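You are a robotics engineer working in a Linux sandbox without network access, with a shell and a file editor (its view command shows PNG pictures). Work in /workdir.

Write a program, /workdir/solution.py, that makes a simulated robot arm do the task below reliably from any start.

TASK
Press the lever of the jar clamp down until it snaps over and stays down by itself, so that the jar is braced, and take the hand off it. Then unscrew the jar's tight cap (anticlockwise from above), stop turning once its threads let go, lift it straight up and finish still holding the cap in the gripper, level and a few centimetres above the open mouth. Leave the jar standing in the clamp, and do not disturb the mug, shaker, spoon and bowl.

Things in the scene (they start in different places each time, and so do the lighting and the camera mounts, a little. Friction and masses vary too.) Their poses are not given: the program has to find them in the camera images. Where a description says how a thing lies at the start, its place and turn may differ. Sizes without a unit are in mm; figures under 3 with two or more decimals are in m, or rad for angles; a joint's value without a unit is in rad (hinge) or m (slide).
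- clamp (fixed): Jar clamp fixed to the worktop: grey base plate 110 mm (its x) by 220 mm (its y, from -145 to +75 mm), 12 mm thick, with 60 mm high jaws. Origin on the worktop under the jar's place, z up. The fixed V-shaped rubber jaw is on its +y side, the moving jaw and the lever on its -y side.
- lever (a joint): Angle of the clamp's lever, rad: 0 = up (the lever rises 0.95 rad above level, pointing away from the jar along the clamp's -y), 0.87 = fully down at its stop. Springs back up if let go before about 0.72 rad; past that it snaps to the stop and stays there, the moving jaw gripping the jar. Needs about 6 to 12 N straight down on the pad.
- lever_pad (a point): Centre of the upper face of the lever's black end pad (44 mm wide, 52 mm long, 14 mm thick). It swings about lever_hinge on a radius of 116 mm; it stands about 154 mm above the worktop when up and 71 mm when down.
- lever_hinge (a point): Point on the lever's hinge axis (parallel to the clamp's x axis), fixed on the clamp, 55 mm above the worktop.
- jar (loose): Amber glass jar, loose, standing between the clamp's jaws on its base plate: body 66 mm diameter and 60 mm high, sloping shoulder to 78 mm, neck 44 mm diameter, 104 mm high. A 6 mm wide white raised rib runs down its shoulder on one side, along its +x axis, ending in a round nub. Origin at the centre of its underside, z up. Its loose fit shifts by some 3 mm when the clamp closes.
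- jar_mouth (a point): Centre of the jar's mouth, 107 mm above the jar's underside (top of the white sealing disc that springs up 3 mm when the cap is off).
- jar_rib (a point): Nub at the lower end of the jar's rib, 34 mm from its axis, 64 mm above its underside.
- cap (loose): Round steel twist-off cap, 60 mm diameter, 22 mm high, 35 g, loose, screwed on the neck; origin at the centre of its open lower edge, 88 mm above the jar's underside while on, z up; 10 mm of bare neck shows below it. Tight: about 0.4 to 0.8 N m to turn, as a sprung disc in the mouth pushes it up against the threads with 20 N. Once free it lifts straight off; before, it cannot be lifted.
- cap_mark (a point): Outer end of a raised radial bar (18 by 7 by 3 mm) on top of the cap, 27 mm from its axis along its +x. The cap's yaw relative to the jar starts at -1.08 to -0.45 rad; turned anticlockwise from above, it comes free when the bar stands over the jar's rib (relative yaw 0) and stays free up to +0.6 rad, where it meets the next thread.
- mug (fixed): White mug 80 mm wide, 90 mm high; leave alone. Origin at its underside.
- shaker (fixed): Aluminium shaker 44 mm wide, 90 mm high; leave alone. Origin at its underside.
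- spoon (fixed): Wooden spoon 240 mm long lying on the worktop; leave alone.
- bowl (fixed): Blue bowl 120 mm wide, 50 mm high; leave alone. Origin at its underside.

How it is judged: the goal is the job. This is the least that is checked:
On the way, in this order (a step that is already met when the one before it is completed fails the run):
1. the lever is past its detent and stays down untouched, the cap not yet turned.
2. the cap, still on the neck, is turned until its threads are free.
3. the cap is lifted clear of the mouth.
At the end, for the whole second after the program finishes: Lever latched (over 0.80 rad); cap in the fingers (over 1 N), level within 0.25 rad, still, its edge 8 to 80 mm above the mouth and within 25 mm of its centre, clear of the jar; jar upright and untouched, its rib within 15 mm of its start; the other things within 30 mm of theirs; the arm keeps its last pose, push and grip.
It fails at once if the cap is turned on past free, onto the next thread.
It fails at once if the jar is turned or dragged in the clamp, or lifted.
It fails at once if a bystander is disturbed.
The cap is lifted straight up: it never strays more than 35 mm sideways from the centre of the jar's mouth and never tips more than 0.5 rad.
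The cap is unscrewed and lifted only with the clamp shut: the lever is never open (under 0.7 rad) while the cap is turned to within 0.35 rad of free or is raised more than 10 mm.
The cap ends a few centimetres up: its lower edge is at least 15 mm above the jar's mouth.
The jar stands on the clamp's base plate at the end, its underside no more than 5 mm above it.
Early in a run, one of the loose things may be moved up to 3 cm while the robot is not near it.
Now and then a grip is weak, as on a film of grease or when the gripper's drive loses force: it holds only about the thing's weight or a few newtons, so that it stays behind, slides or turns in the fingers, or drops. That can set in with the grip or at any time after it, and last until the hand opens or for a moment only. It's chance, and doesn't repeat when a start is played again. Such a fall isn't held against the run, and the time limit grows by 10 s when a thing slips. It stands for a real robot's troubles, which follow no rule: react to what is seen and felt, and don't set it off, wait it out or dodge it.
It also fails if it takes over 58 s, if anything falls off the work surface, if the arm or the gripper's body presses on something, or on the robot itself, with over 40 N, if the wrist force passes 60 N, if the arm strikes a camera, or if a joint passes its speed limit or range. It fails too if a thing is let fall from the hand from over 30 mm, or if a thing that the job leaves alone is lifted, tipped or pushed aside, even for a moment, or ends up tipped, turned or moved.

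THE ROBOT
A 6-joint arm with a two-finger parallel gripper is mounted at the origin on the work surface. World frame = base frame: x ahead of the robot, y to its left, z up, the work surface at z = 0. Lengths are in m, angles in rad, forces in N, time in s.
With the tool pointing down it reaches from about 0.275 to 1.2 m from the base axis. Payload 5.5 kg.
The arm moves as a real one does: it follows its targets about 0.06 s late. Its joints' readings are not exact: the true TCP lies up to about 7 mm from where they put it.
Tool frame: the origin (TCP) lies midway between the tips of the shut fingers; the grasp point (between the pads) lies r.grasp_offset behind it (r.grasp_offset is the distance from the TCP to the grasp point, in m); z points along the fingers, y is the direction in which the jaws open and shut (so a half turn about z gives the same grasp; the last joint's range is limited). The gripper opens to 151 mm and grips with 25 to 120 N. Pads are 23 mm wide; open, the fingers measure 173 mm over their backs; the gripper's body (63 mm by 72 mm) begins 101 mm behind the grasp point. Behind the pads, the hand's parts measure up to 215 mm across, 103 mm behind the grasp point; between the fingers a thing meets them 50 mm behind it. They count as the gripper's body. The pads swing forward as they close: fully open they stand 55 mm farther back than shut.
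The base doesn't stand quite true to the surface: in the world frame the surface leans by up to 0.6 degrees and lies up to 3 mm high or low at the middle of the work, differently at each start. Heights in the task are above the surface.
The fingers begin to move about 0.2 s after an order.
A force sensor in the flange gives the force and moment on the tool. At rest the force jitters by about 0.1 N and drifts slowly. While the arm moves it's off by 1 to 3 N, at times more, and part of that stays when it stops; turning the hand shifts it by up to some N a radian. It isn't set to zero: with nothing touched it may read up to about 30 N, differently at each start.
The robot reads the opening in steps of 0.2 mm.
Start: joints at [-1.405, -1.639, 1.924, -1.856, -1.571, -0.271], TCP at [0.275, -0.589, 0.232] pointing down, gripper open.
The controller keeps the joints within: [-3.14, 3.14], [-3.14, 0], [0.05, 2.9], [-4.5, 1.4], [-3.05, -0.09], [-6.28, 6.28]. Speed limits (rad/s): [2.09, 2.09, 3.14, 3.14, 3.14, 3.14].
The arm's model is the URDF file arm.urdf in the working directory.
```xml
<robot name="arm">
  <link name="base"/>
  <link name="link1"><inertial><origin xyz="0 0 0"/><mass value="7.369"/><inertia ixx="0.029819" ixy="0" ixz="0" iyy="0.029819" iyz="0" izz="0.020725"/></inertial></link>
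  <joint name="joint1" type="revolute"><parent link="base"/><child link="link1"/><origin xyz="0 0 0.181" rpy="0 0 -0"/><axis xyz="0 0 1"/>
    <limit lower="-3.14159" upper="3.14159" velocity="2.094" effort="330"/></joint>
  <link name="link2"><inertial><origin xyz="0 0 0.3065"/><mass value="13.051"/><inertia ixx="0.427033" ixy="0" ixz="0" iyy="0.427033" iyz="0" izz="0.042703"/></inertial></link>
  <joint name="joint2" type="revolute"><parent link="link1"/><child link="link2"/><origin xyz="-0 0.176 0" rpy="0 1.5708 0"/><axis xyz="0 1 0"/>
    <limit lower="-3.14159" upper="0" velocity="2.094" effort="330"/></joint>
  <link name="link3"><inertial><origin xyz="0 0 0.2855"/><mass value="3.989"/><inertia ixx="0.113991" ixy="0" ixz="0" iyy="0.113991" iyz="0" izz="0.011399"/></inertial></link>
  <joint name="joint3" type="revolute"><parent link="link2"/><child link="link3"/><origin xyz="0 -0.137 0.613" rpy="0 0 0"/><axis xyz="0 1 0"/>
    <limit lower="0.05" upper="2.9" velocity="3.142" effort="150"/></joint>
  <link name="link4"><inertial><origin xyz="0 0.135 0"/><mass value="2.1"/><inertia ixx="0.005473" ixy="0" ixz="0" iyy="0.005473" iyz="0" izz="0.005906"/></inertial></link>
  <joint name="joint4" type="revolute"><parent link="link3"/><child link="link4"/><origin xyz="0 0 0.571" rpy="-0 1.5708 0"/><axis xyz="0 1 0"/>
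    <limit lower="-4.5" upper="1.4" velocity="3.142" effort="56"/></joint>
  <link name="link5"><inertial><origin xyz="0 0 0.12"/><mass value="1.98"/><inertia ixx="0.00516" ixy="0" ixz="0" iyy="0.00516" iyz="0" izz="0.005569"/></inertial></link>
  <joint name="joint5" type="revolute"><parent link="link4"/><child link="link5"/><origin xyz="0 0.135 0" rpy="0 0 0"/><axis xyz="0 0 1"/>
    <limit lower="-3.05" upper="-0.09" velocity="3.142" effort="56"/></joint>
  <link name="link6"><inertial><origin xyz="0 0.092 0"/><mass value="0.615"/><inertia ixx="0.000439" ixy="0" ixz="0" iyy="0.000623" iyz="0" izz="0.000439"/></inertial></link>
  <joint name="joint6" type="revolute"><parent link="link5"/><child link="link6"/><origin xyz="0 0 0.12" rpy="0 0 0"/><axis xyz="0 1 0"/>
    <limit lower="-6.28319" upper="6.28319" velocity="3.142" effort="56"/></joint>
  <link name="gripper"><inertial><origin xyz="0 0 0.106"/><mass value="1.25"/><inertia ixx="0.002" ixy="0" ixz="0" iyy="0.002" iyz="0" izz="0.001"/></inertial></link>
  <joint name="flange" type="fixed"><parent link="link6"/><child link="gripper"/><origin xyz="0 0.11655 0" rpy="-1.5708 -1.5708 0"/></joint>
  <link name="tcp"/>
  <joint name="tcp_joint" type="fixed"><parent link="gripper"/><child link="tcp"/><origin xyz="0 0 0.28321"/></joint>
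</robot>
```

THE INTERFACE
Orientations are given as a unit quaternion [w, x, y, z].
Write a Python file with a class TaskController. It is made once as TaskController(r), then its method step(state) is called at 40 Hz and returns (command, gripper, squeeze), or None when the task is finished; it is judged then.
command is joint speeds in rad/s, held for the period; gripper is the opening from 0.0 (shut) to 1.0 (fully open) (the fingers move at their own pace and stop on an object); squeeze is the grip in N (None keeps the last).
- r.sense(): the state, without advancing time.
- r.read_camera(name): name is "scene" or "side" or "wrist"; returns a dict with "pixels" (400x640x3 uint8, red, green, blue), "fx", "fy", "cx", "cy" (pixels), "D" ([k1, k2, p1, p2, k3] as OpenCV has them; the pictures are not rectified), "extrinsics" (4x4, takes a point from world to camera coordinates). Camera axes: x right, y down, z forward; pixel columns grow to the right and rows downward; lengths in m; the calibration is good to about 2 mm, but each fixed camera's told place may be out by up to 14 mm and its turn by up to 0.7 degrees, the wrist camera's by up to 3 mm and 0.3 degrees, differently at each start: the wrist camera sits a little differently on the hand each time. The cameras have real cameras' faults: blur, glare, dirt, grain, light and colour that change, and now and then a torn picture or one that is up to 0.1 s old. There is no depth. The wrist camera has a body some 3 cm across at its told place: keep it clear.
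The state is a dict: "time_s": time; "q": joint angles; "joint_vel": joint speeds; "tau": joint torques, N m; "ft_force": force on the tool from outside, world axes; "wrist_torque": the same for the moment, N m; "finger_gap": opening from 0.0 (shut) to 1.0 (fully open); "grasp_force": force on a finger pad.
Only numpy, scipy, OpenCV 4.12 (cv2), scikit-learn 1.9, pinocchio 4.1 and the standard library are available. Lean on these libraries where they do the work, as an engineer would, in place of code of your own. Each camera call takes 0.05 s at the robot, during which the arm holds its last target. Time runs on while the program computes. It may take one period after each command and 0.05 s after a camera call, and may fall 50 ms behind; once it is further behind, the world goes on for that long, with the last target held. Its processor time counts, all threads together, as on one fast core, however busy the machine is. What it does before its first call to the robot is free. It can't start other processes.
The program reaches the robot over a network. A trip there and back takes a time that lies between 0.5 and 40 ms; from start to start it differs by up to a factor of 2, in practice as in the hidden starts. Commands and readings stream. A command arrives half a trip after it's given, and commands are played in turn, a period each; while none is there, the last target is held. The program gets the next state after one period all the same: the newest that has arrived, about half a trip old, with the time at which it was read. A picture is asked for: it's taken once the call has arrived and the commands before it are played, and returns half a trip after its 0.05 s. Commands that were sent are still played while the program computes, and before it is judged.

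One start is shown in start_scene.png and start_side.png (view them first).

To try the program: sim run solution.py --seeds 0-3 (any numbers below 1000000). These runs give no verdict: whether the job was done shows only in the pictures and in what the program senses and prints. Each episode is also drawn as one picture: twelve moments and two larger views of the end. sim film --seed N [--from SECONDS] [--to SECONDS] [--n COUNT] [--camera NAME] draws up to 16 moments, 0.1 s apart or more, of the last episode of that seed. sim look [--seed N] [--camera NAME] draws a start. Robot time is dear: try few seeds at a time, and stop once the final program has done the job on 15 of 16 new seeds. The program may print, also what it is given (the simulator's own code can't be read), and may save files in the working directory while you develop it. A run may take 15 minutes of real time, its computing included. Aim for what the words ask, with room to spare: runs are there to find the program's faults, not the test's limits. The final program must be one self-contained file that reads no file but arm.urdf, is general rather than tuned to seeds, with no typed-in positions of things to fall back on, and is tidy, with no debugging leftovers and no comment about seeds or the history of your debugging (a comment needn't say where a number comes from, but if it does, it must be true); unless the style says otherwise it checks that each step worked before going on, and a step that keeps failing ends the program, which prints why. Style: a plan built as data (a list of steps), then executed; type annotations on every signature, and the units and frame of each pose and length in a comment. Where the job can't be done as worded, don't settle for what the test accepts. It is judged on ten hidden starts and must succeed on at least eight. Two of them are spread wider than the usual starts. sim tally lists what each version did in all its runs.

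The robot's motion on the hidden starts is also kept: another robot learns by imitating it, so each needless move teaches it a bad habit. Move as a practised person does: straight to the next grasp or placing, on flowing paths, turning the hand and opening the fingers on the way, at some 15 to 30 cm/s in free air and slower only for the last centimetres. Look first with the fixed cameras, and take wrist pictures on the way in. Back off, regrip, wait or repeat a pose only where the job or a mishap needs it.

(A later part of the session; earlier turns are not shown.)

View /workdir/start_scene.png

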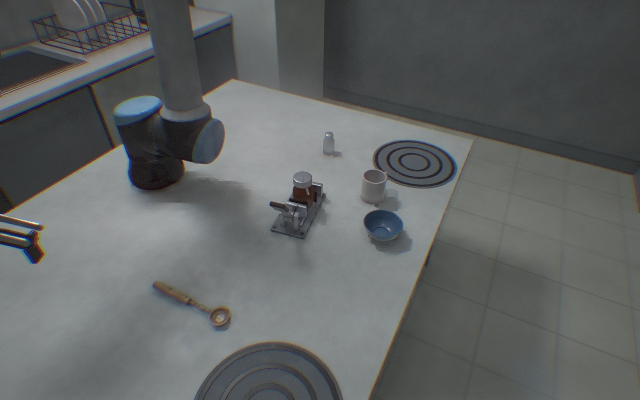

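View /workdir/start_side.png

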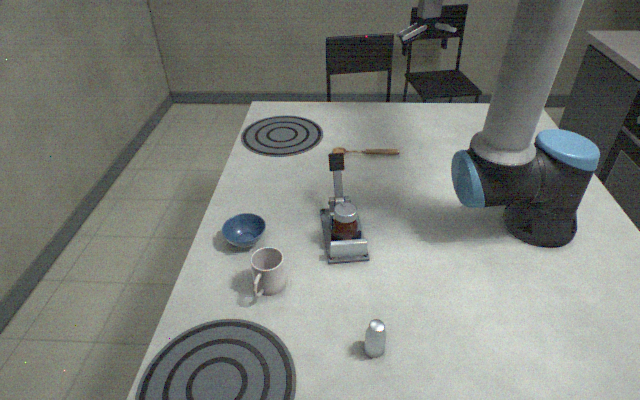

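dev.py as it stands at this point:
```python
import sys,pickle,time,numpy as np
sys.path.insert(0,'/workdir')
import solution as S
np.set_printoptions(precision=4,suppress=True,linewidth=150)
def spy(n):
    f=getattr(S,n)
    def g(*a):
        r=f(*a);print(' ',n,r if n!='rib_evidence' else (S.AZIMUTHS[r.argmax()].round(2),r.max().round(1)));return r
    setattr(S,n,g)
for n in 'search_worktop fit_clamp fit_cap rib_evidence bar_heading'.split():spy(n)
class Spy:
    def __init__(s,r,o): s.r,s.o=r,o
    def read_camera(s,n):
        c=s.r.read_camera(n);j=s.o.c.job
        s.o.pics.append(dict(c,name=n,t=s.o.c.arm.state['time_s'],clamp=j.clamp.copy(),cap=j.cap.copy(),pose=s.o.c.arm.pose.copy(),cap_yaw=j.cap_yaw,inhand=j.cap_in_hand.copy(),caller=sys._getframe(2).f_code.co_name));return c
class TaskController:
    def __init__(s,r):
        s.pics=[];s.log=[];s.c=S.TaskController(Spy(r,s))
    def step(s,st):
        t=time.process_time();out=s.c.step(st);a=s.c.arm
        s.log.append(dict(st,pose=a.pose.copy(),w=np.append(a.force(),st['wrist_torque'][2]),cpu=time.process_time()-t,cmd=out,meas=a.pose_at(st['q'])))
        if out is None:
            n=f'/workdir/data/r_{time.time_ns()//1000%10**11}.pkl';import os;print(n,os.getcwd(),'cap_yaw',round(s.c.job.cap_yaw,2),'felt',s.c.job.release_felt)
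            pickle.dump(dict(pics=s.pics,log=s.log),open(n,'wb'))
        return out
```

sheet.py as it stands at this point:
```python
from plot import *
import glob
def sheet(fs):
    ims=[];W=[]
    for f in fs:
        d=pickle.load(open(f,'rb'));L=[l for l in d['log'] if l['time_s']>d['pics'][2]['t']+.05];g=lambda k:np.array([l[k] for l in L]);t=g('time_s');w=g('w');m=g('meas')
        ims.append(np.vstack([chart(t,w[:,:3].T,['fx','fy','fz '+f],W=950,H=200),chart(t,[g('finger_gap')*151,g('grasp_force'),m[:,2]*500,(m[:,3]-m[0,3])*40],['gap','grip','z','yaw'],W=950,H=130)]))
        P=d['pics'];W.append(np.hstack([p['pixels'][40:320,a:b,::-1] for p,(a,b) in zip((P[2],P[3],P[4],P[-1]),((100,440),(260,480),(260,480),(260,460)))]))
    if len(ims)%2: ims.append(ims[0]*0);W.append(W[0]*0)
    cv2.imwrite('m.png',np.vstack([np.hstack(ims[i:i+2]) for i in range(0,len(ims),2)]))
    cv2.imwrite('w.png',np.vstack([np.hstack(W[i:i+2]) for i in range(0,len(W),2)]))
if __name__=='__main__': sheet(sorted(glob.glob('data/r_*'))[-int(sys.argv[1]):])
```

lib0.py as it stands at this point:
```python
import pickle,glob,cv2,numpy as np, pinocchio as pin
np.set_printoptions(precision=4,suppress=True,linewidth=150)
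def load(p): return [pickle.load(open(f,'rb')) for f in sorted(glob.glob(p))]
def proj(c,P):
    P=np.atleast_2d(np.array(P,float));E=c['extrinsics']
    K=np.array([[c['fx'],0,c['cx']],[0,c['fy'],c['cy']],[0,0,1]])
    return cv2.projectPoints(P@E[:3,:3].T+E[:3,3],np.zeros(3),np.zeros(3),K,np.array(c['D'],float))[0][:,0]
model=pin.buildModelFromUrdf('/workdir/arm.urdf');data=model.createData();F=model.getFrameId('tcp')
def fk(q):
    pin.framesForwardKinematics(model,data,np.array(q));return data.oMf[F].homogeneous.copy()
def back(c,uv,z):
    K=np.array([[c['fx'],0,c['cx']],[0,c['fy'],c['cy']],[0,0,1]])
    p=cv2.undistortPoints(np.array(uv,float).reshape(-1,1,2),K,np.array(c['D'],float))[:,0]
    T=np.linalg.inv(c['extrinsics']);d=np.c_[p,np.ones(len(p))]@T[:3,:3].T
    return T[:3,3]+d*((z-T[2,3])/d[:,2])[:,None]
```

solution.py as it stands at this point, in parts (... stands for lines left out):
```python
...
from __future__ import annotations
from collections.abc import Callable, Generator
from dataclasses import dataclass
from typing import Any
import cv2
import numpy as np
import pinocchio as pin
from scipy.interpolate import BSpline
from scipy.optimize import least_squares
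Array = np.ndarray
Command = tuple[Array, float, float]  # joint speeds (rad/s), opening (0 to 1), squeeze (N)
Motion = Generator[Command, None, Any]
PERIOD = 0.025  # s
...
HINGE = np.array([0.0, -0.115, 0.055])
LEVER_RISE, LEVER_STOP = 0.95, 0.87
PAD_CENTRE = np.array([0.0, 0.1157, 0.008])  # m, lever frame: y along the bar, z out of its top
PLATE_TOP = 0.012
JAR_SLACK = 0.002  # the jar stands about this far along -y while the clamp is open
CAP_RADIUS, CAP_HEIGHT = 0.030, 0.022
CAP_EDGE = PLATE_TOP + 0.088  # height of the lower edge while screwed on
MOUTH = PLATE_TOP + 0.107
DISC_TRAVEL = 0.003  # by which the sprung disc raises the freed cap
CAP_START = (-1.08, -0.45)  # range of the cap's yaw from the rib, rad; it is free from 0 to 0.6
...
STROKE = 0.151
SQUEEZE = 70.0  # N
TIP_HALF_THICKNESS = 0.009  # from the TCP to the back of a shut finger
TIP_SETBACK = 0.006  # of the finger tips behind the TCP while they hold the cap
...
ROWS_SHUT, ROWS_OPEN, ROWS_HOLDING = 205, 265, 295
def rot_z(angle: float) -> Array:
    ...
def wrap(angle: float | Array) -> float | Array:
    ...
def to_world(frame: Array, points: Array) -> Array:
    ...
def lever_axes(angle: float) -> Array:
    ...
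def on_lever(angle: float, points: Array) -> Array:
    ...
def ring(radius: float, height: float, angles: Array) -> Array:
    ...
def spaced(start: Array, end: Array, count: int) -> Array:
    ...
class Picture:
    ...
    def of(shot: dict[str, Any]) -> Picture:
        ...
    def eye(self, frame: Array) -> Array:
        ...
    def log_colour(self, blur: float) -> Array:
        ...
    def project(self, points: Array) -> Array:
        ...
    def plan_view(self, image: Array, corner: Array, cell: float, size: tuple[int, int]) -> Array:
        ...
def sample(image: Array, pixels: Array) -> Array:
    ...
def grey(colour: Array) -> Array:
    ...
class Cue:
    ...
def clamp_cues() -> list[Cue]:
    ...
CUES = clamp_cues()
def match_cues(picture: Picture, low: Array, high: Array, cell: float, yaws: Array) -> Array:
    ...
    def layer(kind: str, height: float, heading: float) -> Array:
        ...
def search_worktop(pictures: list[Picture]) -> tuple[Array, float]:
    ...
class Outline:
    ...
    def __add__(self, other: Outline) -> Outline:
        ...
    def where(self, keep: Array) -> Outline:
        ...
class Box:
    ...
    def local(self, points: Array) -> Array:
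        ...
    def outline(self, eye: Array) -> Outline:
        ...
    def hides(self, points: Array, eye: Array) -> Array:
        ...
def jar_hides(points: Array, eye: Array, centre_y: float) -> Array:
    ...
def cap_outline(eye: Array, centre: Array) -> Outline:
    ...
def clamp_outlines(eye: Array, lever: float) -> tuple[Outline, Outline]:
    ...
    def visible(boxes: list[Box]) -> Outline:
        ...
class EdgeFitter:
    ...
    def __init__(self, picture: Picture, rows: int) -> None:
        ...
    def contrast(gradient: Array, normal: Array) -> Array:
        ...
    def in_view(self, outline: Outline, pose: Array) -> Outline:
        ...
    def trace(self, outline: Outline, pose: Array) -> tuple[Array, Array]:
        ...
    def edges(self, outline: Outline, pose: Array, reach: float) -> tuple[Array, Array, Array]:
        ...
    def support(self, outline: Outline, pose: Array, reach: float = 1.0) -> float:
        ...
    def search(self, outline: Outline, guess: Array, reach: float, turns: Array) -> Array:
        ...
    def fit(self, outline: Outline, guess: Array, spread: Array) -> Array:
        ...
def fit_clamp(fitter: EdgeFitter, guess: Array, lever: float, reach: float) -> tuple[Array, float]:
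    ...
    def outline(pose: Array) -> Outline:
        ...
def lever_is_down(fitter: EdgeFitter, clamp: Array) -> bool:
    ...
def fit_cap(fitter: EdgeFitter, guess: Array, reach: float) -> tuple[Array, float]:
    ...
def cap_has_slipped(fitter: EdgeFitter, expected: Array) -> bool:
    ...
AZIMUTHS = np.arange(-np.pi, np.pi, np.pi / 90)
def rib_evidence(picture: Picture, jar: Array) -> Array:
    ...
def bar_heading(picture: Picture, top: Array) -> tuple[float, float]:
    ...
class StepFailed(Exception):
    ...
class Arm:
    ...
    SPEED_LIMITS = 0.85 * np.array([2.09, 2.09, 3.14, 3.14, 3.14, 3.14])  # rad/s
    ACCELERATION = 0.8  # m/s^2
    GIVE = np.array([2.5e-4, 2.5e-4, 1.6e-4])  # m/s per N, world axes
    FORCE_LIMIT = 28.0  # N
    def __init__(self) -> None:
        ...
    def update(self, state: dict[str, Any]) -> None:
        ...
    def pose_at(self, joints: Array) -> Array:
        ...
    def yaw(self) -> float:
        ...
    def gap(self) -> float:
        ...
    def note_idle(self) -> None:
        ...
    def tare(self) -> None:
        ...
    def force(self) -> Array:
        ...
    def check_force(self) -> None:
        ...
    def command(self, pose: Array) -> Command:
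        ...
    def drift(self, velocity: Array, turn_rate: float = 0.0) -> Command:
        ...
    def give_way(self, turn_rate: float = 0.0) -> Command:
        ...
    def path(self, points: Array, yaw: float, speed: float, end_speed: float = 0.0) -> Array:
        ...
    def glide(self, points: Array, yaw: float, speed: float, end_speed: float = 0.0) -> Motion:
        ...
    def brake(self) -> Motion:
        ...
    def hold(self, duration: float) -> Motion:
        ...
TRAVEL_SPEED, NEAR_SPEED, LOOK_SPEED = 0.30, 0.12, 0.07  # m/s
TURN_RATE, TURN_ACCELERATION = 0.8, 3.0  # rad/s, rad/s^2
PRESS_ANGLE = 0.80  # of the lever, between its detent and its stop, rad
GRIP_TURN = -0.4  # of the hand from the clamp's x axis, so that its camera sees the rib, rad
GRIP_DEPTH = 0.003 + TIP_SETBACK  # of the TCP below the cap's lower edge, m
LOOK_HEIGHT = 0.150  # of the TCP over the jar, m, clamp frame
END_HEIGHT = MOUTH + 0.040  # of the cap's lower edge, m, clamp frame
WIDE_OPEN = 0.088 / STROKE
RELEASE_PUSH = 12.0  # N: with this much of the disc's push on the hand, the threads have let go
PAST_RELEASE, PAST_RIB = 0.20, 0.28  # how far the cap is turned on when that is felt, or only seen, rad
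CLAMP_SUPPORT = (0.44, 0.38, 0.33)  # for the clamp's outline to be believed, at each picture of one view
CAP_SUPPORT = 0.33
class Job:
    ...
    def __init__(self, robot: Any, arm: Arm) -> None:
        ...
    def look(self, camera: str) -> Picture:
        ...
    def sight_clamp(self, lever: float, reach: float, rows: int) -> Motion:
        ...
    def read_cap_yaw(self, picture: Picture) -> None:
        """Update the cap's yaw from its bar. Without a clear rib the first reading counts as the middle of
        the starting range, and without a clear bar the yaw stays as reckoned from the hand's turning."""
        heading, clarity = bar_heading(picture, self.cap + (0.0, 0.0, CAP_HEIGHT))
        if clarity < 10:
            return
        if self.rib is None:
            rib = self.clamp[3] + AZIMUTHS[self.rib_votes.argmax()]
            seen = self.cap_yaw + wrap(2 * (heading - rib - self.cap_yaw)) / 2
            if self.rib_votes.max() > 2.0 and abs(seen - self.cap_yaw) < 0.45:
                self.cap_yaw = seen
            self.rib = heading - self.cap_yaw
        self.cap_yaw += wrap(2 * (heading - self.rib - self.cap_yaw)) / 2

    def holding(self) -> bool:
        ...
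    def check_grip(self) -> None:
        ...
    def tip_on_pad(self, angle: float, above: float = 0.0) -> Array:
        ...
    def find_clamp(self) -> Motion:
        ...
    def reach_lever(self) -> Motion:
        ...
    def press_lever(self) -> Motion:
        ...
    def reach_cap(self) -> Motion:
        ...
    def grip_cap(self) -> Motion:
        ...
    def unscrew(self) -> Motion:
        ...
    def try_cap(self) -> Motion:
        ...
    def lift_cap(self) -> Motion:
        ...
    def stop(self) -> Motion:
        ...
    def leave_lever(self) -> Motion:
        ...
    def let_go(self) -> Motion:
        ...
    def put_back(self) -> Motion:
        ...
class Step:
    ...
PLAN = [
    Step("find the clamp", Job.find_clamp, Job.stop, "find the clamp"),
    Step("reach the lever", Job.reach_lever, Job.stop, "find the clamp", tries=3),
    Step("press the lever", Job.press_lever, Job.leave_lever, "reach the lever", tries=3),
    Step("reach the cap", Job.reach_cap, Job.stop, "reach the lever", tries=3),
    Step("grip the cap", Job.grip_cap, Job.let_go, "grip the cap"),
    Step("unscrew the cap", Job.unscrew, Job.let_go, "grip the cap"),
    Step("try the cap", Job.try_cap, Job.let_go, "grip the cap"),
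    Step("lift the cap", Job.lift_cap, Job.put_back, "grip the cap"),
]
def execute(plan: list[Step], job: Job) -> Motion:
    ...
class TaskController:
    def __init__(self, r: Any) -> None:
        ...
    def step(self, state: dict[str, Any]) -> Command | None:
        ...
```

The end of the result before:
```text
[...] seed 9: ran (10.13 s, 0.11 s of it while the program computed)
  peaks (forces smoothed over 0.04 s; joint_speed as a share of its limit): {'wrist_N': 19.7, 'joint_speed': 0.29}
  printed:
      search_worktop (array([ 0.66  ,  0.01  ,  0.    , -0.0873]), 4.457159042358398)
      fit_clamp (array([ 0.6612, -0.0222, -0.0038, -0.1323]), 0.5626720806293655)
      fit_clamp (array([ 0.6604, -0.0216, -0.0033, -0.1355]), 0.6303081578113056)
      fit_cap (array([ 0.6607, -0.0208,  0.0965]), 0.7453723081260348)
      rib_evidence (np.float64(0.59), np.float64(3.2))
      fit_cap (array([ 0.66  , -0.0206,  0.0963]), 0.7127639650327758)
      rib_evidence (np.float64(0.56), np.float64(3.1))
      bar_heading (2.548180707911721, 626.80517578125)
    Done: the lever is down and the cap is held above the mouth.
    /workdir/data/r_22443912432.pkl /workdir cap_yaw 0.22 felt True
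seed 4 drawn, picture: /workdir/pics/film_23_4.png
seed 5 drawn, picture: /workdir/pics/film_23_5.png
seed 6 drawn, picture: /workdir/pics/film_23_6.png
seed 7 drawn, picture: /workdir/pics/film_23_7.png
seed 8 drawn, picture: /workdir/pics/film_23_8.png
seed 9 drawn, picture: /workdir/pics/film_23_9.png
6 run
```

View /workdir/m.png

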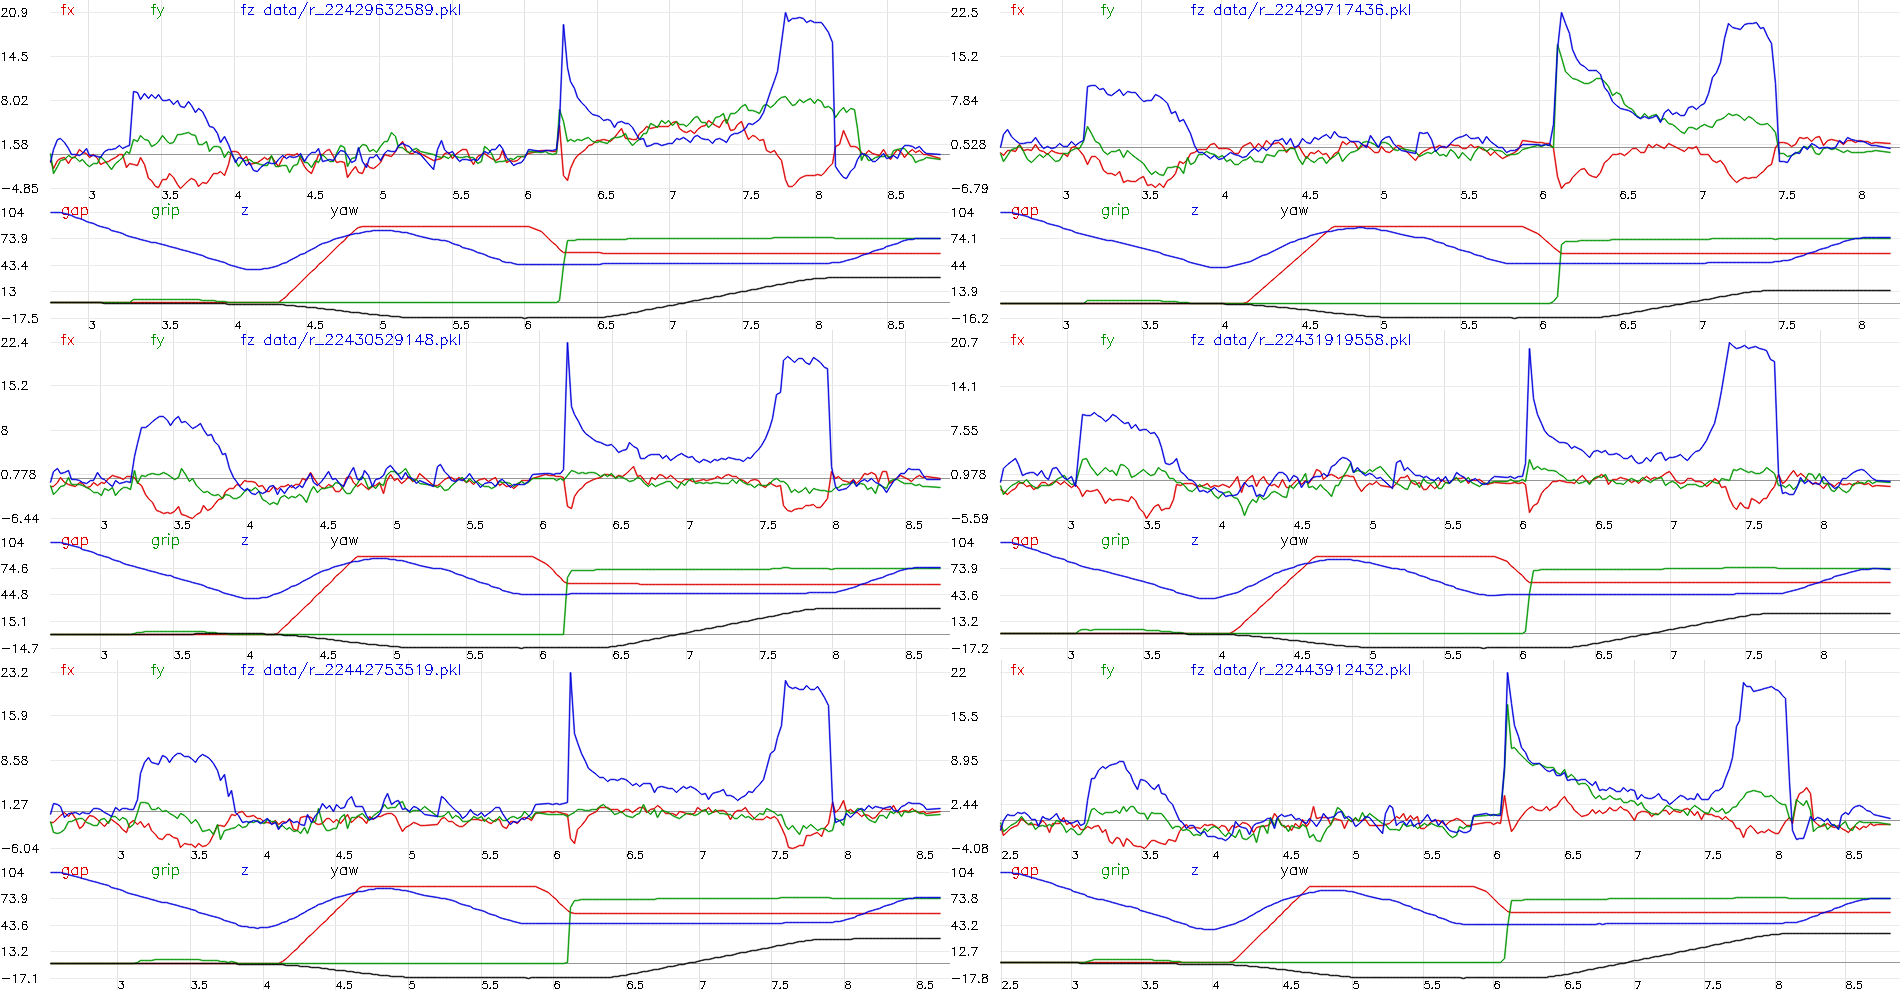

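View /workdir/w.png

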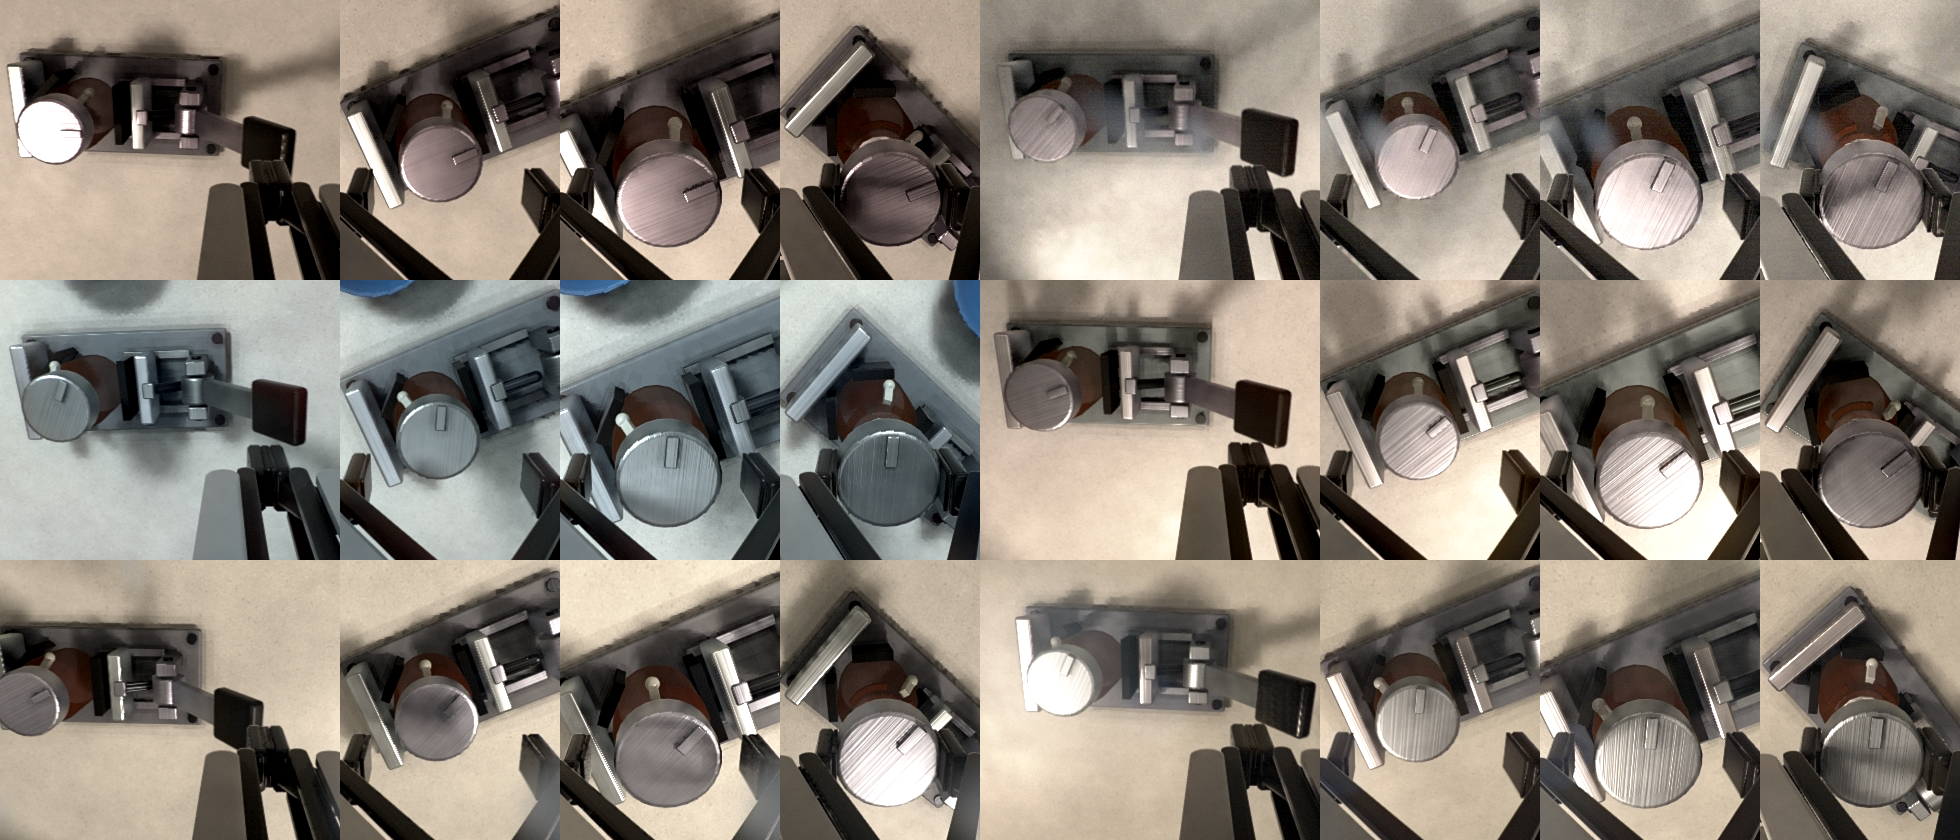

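```bash
cd /workdir; python - <<'E'
s=open('solution.py').read()
a="abs(seen - self.cap_yaw) < 0.45:"
assert a in s
s=s.replace(a,"CAP_START[0] - 0.15 < seen < self.cap_yaw + 0.45:")
open('solution.py','w').write(s)
E
cat > inject.py <<'E'
import sys;sys.path.insert(0,'/workdir')
import dev,numpy as np,solution as S
def make(mode):
  class T(dev.TaskController):
    phase=0
    def __init__(s,r):
        super().__init__(r)
        if mode=='short':S.PRESS_ANGLE=.6
    def step(s,st):
        j,a=s.c.job,s.c.arm;st=dict(st);h=a.pose[2]-(j.cap[2]-S.GRIP_DEPTH);gripped=j.cap_in_hand.any()
        if s.phase==0 and gripped and {'turn':j.cap_yaw>-.3,'stay':j.release_felt and h>.003,'drop':j.release_felt and h>.055,'weak':j.release_felt and h>.045}.get(mode,False): s.phase=1;s.t=st['time_s']
        if s.phase==1 and a.opening>0:s.phase=2
        loose=s.phase==1 and (mode=='turn' or mode in('stay','drop') and st['time_s']<s.t+.12)
        if s.phase==1 and mode=='turn': st['grasp_force']=72.
        if s.phase==1 and mode=='weak': st['grasp_force']=20.
        out=super().step(st)
        if out is not None and loose: out=(out[0],.064/.151,out[2])
        return out
  return T
E
i=10; for m in turn stay drop weak short; do printf "import sys;sys.path.insert(0,'/workdir')\nimport inject\nTaskController=inject.make('$m')\n" > inj_$m.py; echo == $m; sim run inj_$m.py --seeds $i | grep -v -e rib_ev -e search_w; i=$((i+1)); done; python sheet.py 5
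```

View /workdir/m.png

View /workdir/w.png

```text
== turn
seed 10: ran (11.41 s, 0.13 s of it while the program computed)
  peaks (forces smoothed over 0.04 s; joint_speed as a share of its limit): {'wrist_N': 21.09, 'joint_speed': 0.35}
  printed:
      fit_clamp (array([ 0.5428, -0.0507, -0.0022, -0.5884]), 0.6511227505005986)
      fit_clamp (array([ 0.5438, -0.0505, -0.0035, -0.5922]), 0.6749866260442235)
      fit_cap (array([ 0.5443, -0.051 ,  0.0962]), 0.716673331225952)
      fit_cap (array([ 0.5434, -0.0506,  0.0949]), 0.7077512813729724)
      bar_heading (2.1642082724729685, 99.75320434570312)
      bar_heading (2.9321531433504737, 129.95176696777344)
    7.7 s, unscrew the cap: the cap slipped 0.42 rad in the fingers; trying again
      fit_cap (array([ 0.542 , -0.052 ,  0.0961]), 0.7329478734112407)
      bar_heading (2.9321531433504737, 156.7205810546875)
    Done: the lever is down and the cap is held above the mouth.
    /workdir/data/r_22498230318.pkl /workdir cap_yaw 0.17 felt True
seed 10 drawn, picture: /workdir/pics/film_24_10.png
1 run
== stay
seed 11: ran (11.26 s, 0.12 s of it while the program computed)
  peaks (forces smoothed over 0.04 s; joint_speed as a share of its limit): {'wrist_N': 19.62, 'joint_speed': 0.33}
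  printed:
      fit_clamp (array([ 0.6029,  0.017 , -0.0029, -0.7295]), 0.6436992309670029)
      fit_clamp (array([ 0.605 ,  0.0185, -0.0036, -0.7392]), 0.6618543375021024)
      fit_cap (array([0.605 , 0.02  , 0.0959]), 0.6802509579326909)
      fit_cap (array([0.6046, 0.0205, 0.094 ]), 0.733283378517639)
      bar_heading (1.1344640137963142, 19.125308990478516)
    7.5 s, lift the cap: the grip is weak (0 N); trying again
      fit_cap (array([0.604 , 0.0174, 0.0941]), 0.6711213179650015)
      bar_heading (2.111848394913139, 739.1283569335938)
    Done: the lever is down and the cap is held above the mouth.
    /workdir/data/r_22518591690.pkl /workdir cap_yaw 0.23 felt False
seed 11 drawn, picture: /workdir/pics/film_25_11.png
1 run
== drop
seed 12: ran (15.79 s, 0.11 s of it while the program computed)
  peaks (forces smoothed over 0.04 s; joint_speed as a share of its limit): {'wrist_N': 19.98, 'joint_speed': 0.35}
  printed:
      fit_clamp (array([ 0.5344,  0.1654, -0.0011, -0.3117]), 0.6573216668644876)
      fit_clamp (array([ 0.5333,  0.1655, -0.0012, -0.3038]), 0.6625829211694902)
      fit_cap (array([0.5333, 0.166 , 0.0987]), 0.7774906248093987)
      fit_cap (array([0.5331, 0.1663, 0.0986]), 0.7713945381746607)
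      bar_heading (1.53588974175501, 145.055419921875)
    6.9 s, unscrew the cap: the grip is weak (24 N); trying again
      fit_cap (array([0.5331, 0.1657, 0.0984]), 0.754271390308096)
      bar_heading (1.7627825445142729, 21.873382568359375)
    9.8 s, lift the cap: the grip is weak (0 N); trying again
      fit_cap (array([0.5344, 0.1626, 0.1017]), 0.6465196224382272)
      fit_cap (array([0.5336, 0.1612, 0.1016]), 0.5792375290918407)
      bar_heading (2.600540585471551, 145.50076293945312)
    12.2 s, try the cap: the grip is weak (31 N); trying again
      fit_cap (array([0.5332, 0.1613, 0.1015]), 0.6215567393101992)
      bar_heading (2.670353755551324, 112.38906860351562)
    Done: the lever is down and the cap is held above the mouth.
    /workdir/data/r_22550251606.pkl /workdir cap_yaw 0.39 felt False
seed 12 drawn, picture: /workdir/pics/film_26_12.png
1 run
== weak
seed 13: ran (12.97 s, 0.13 s of it while the program computed)
  peaks (forces smoothed over 0.04 s; joint_speed as a share of its limit): {'wrist_N': 19.83, 'joint_speed': 0.32}
  printed:
      fit_clamp (array([ 0.5989,  0.1724, -0.0013, -0.3967]), 0.646508854343145)
      fit_clamp (array([ 0.5979,  0.1728, -0.0012, -0.4   ]), 0.6579185764256188)
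      fit_cap (array([0.5974, 0.1729, 0.0987]), 0.7390972291470341)
      fit_cap (array([0.5969, 0.1733, 0.0986]), 0.7493993783877748)
      bar_heading (1.4835298641951802, 358.07794189453125)
    8.1 s, lift the cap: the grip is weak (20 N); trying again
      fit_cap (array([0.5988, 0.1717, 0.0993]), 0.7917821352928688)
      bar_heading (2.3387411976724013, 65.10364532470703)
    Done: the lever is down and the cap is held above the mouth.
    /workdir/data/r_22571678590.pkl /workdir cap_yaw 0.3 felt False
seed 13 drawn, picture: /workdir/pics/film_27_13.png
1 run
== short
seed 14: ran (13.31 s, 0.12 s of it while the program computed)
  peaks (forces smoothed over 0.04 s; joint_speed as a share of its limit): {'wrist_N': 9.17, 'joint_speed': 0.35}
  printed:
      fit_clamp (array([ 0.5311,  0.1308, -0.0025,  0.2371]), 0.6763959566349674)
      fit_clamp (array([ 0.5308,  0.1318, -0.0026,  0.239 ]), 0.5597066864413205)
    5.0 s, reach the cap: the lever has sprung back up; trying again
      fit_clamp (array([ 0.5311,  0.1308, -0.0028,  0.2368]), 0.6608196371894366)
      fit_clamp (array([ 0.5308,  0.1318, -0.0025,  0.2386]), 0.5496224460773366)
    8.4 s, reach the cap: the lever has sprung back up; trying again
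      fit_clamp (array([ 0.5312,  0.1308, -0.0026,  0.2361]), 0.656419032410788)
      fit_clamp (array([ 0.5308,  0.1319, -0.0023,  0.2371]), 0.5572886693032929)
    Giving up, could not reach the cap: the lever has sprung back up.
    /workdir/data/r_22587481829.pkl /workdir cap_yaw -0.77 felt False
seed 14 drawn, picture: /workdir/pics/film_28_14.png
1 run
```

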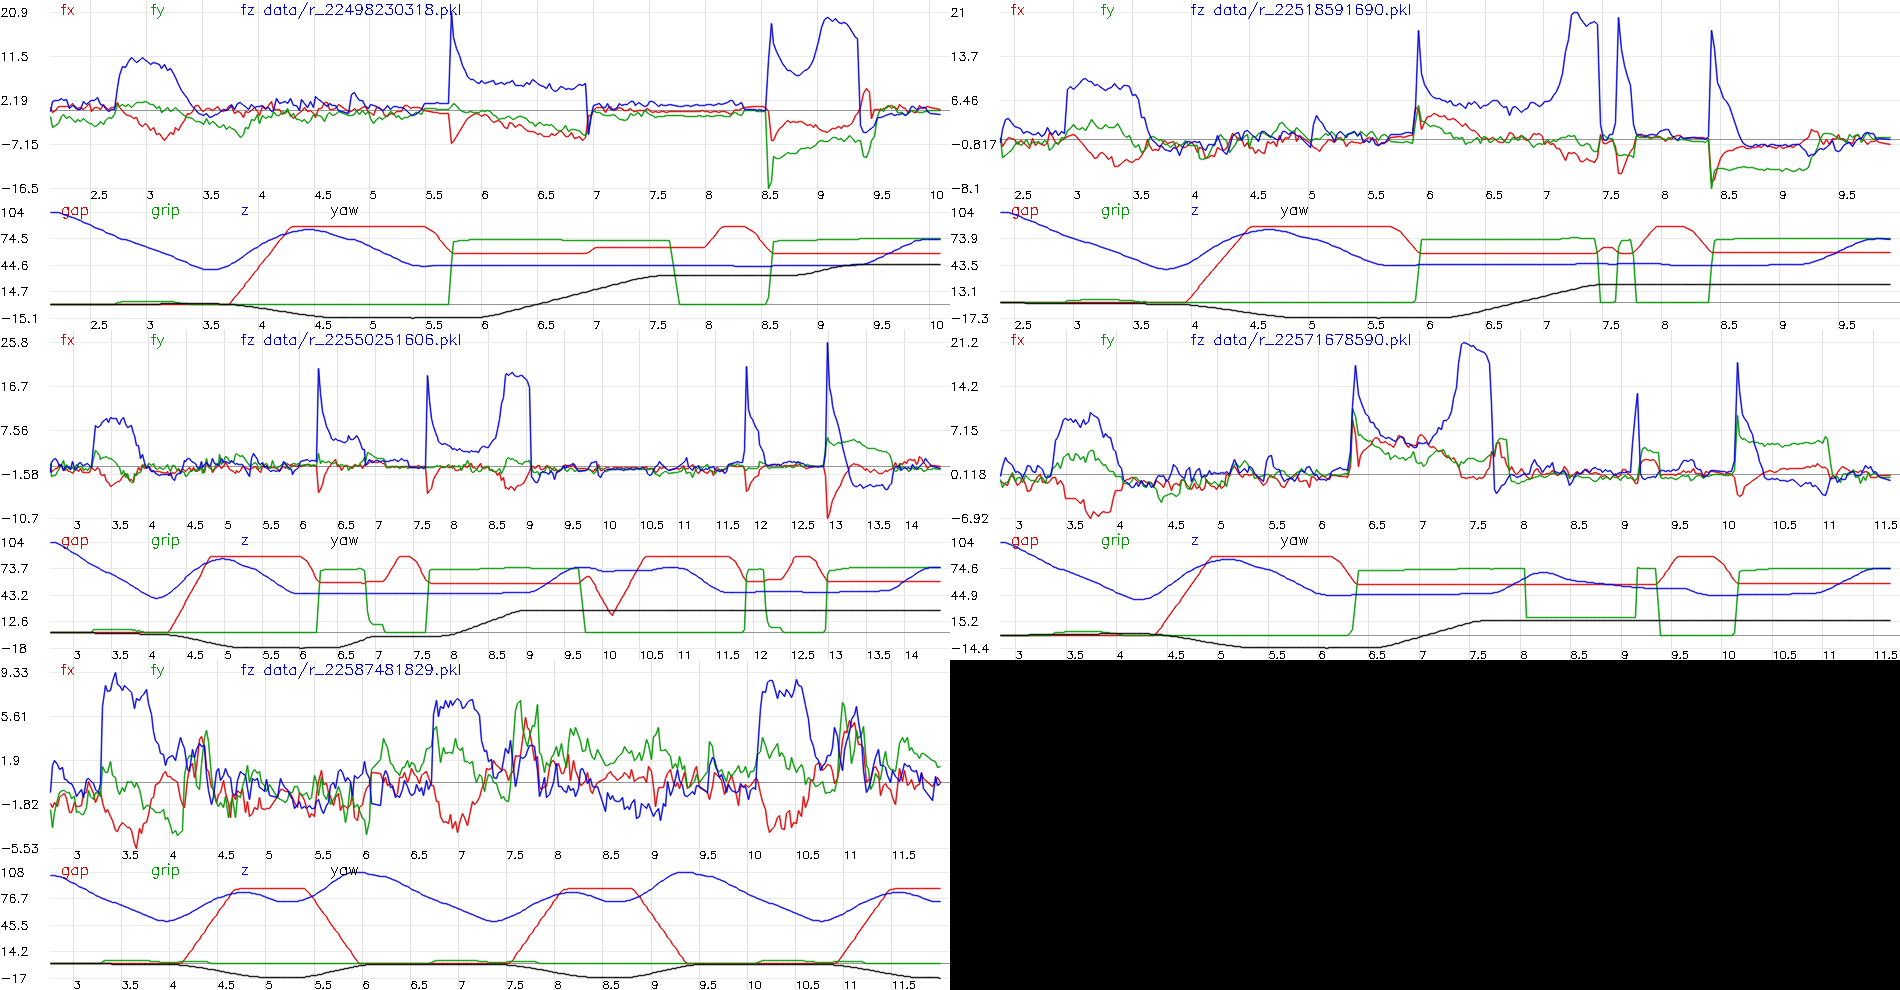

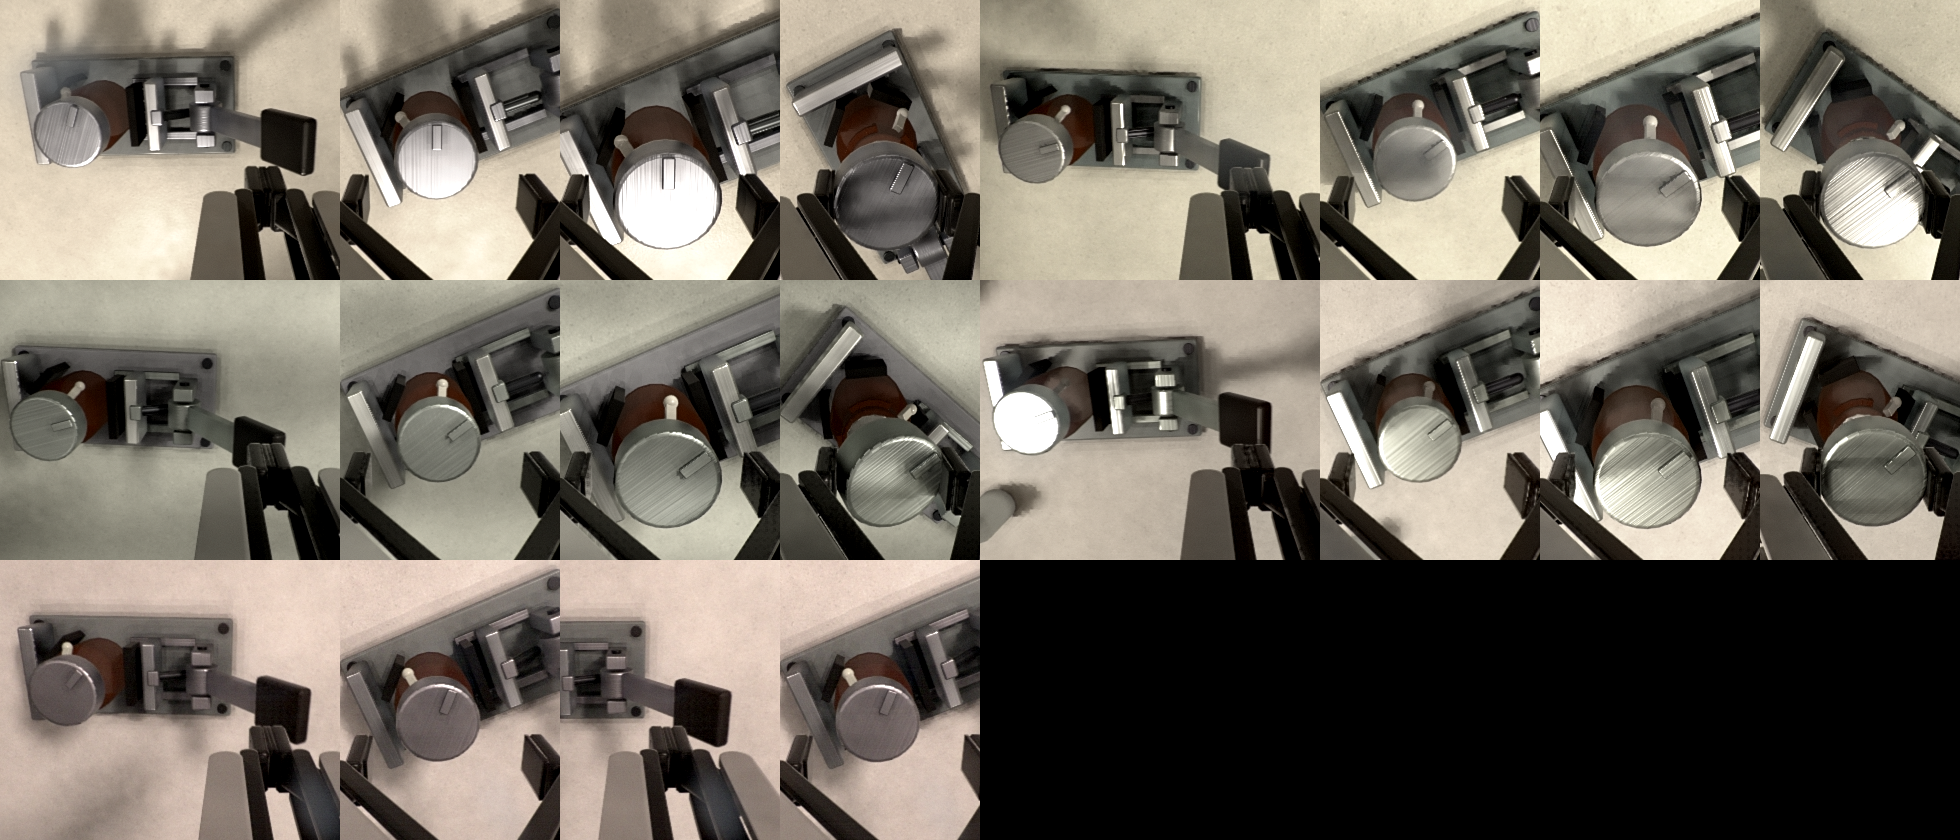

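```bash
cd /workdir; python - <<'E'
from lib0 import *
d=pickle.load(open('data/r_22550251606.pkl','rb'));P=d['pics']
print([(p['caller'],round(p['t'],1)) for p in P])
im=[cv2.resize(p['pixels'][110:320,265:475,::-1],None,fx=3,fy=3,interpolation=cv2.INTER_CUBIC) for p in P[-6:]]
cv2.imwrite('m.png',np.vstack([np.hstack(im[:3]),np.hstack(im[3:])]))
E
sim film --seed 12 --from 9.4 --to 15.7 --n 12 --camera side
```

View /workdir/m.png

View /workdir/pics/film_26_12.png

```text
[('find_clamp', 0.0), ('find_clamp', 0.0), ('sight_clamp', 2.6), ('sight_clamp', 5.2), ('grip_cap', 6.0), ('grip_cap', 7.5), ('lift_cap', 9.7), ('let_go', 10.9), ('grip_cap', 11.7), ('grip_cap', 12.7), ('lift_cap', 14.4)]
picture: /workdir/pics/part_0_12.png
```

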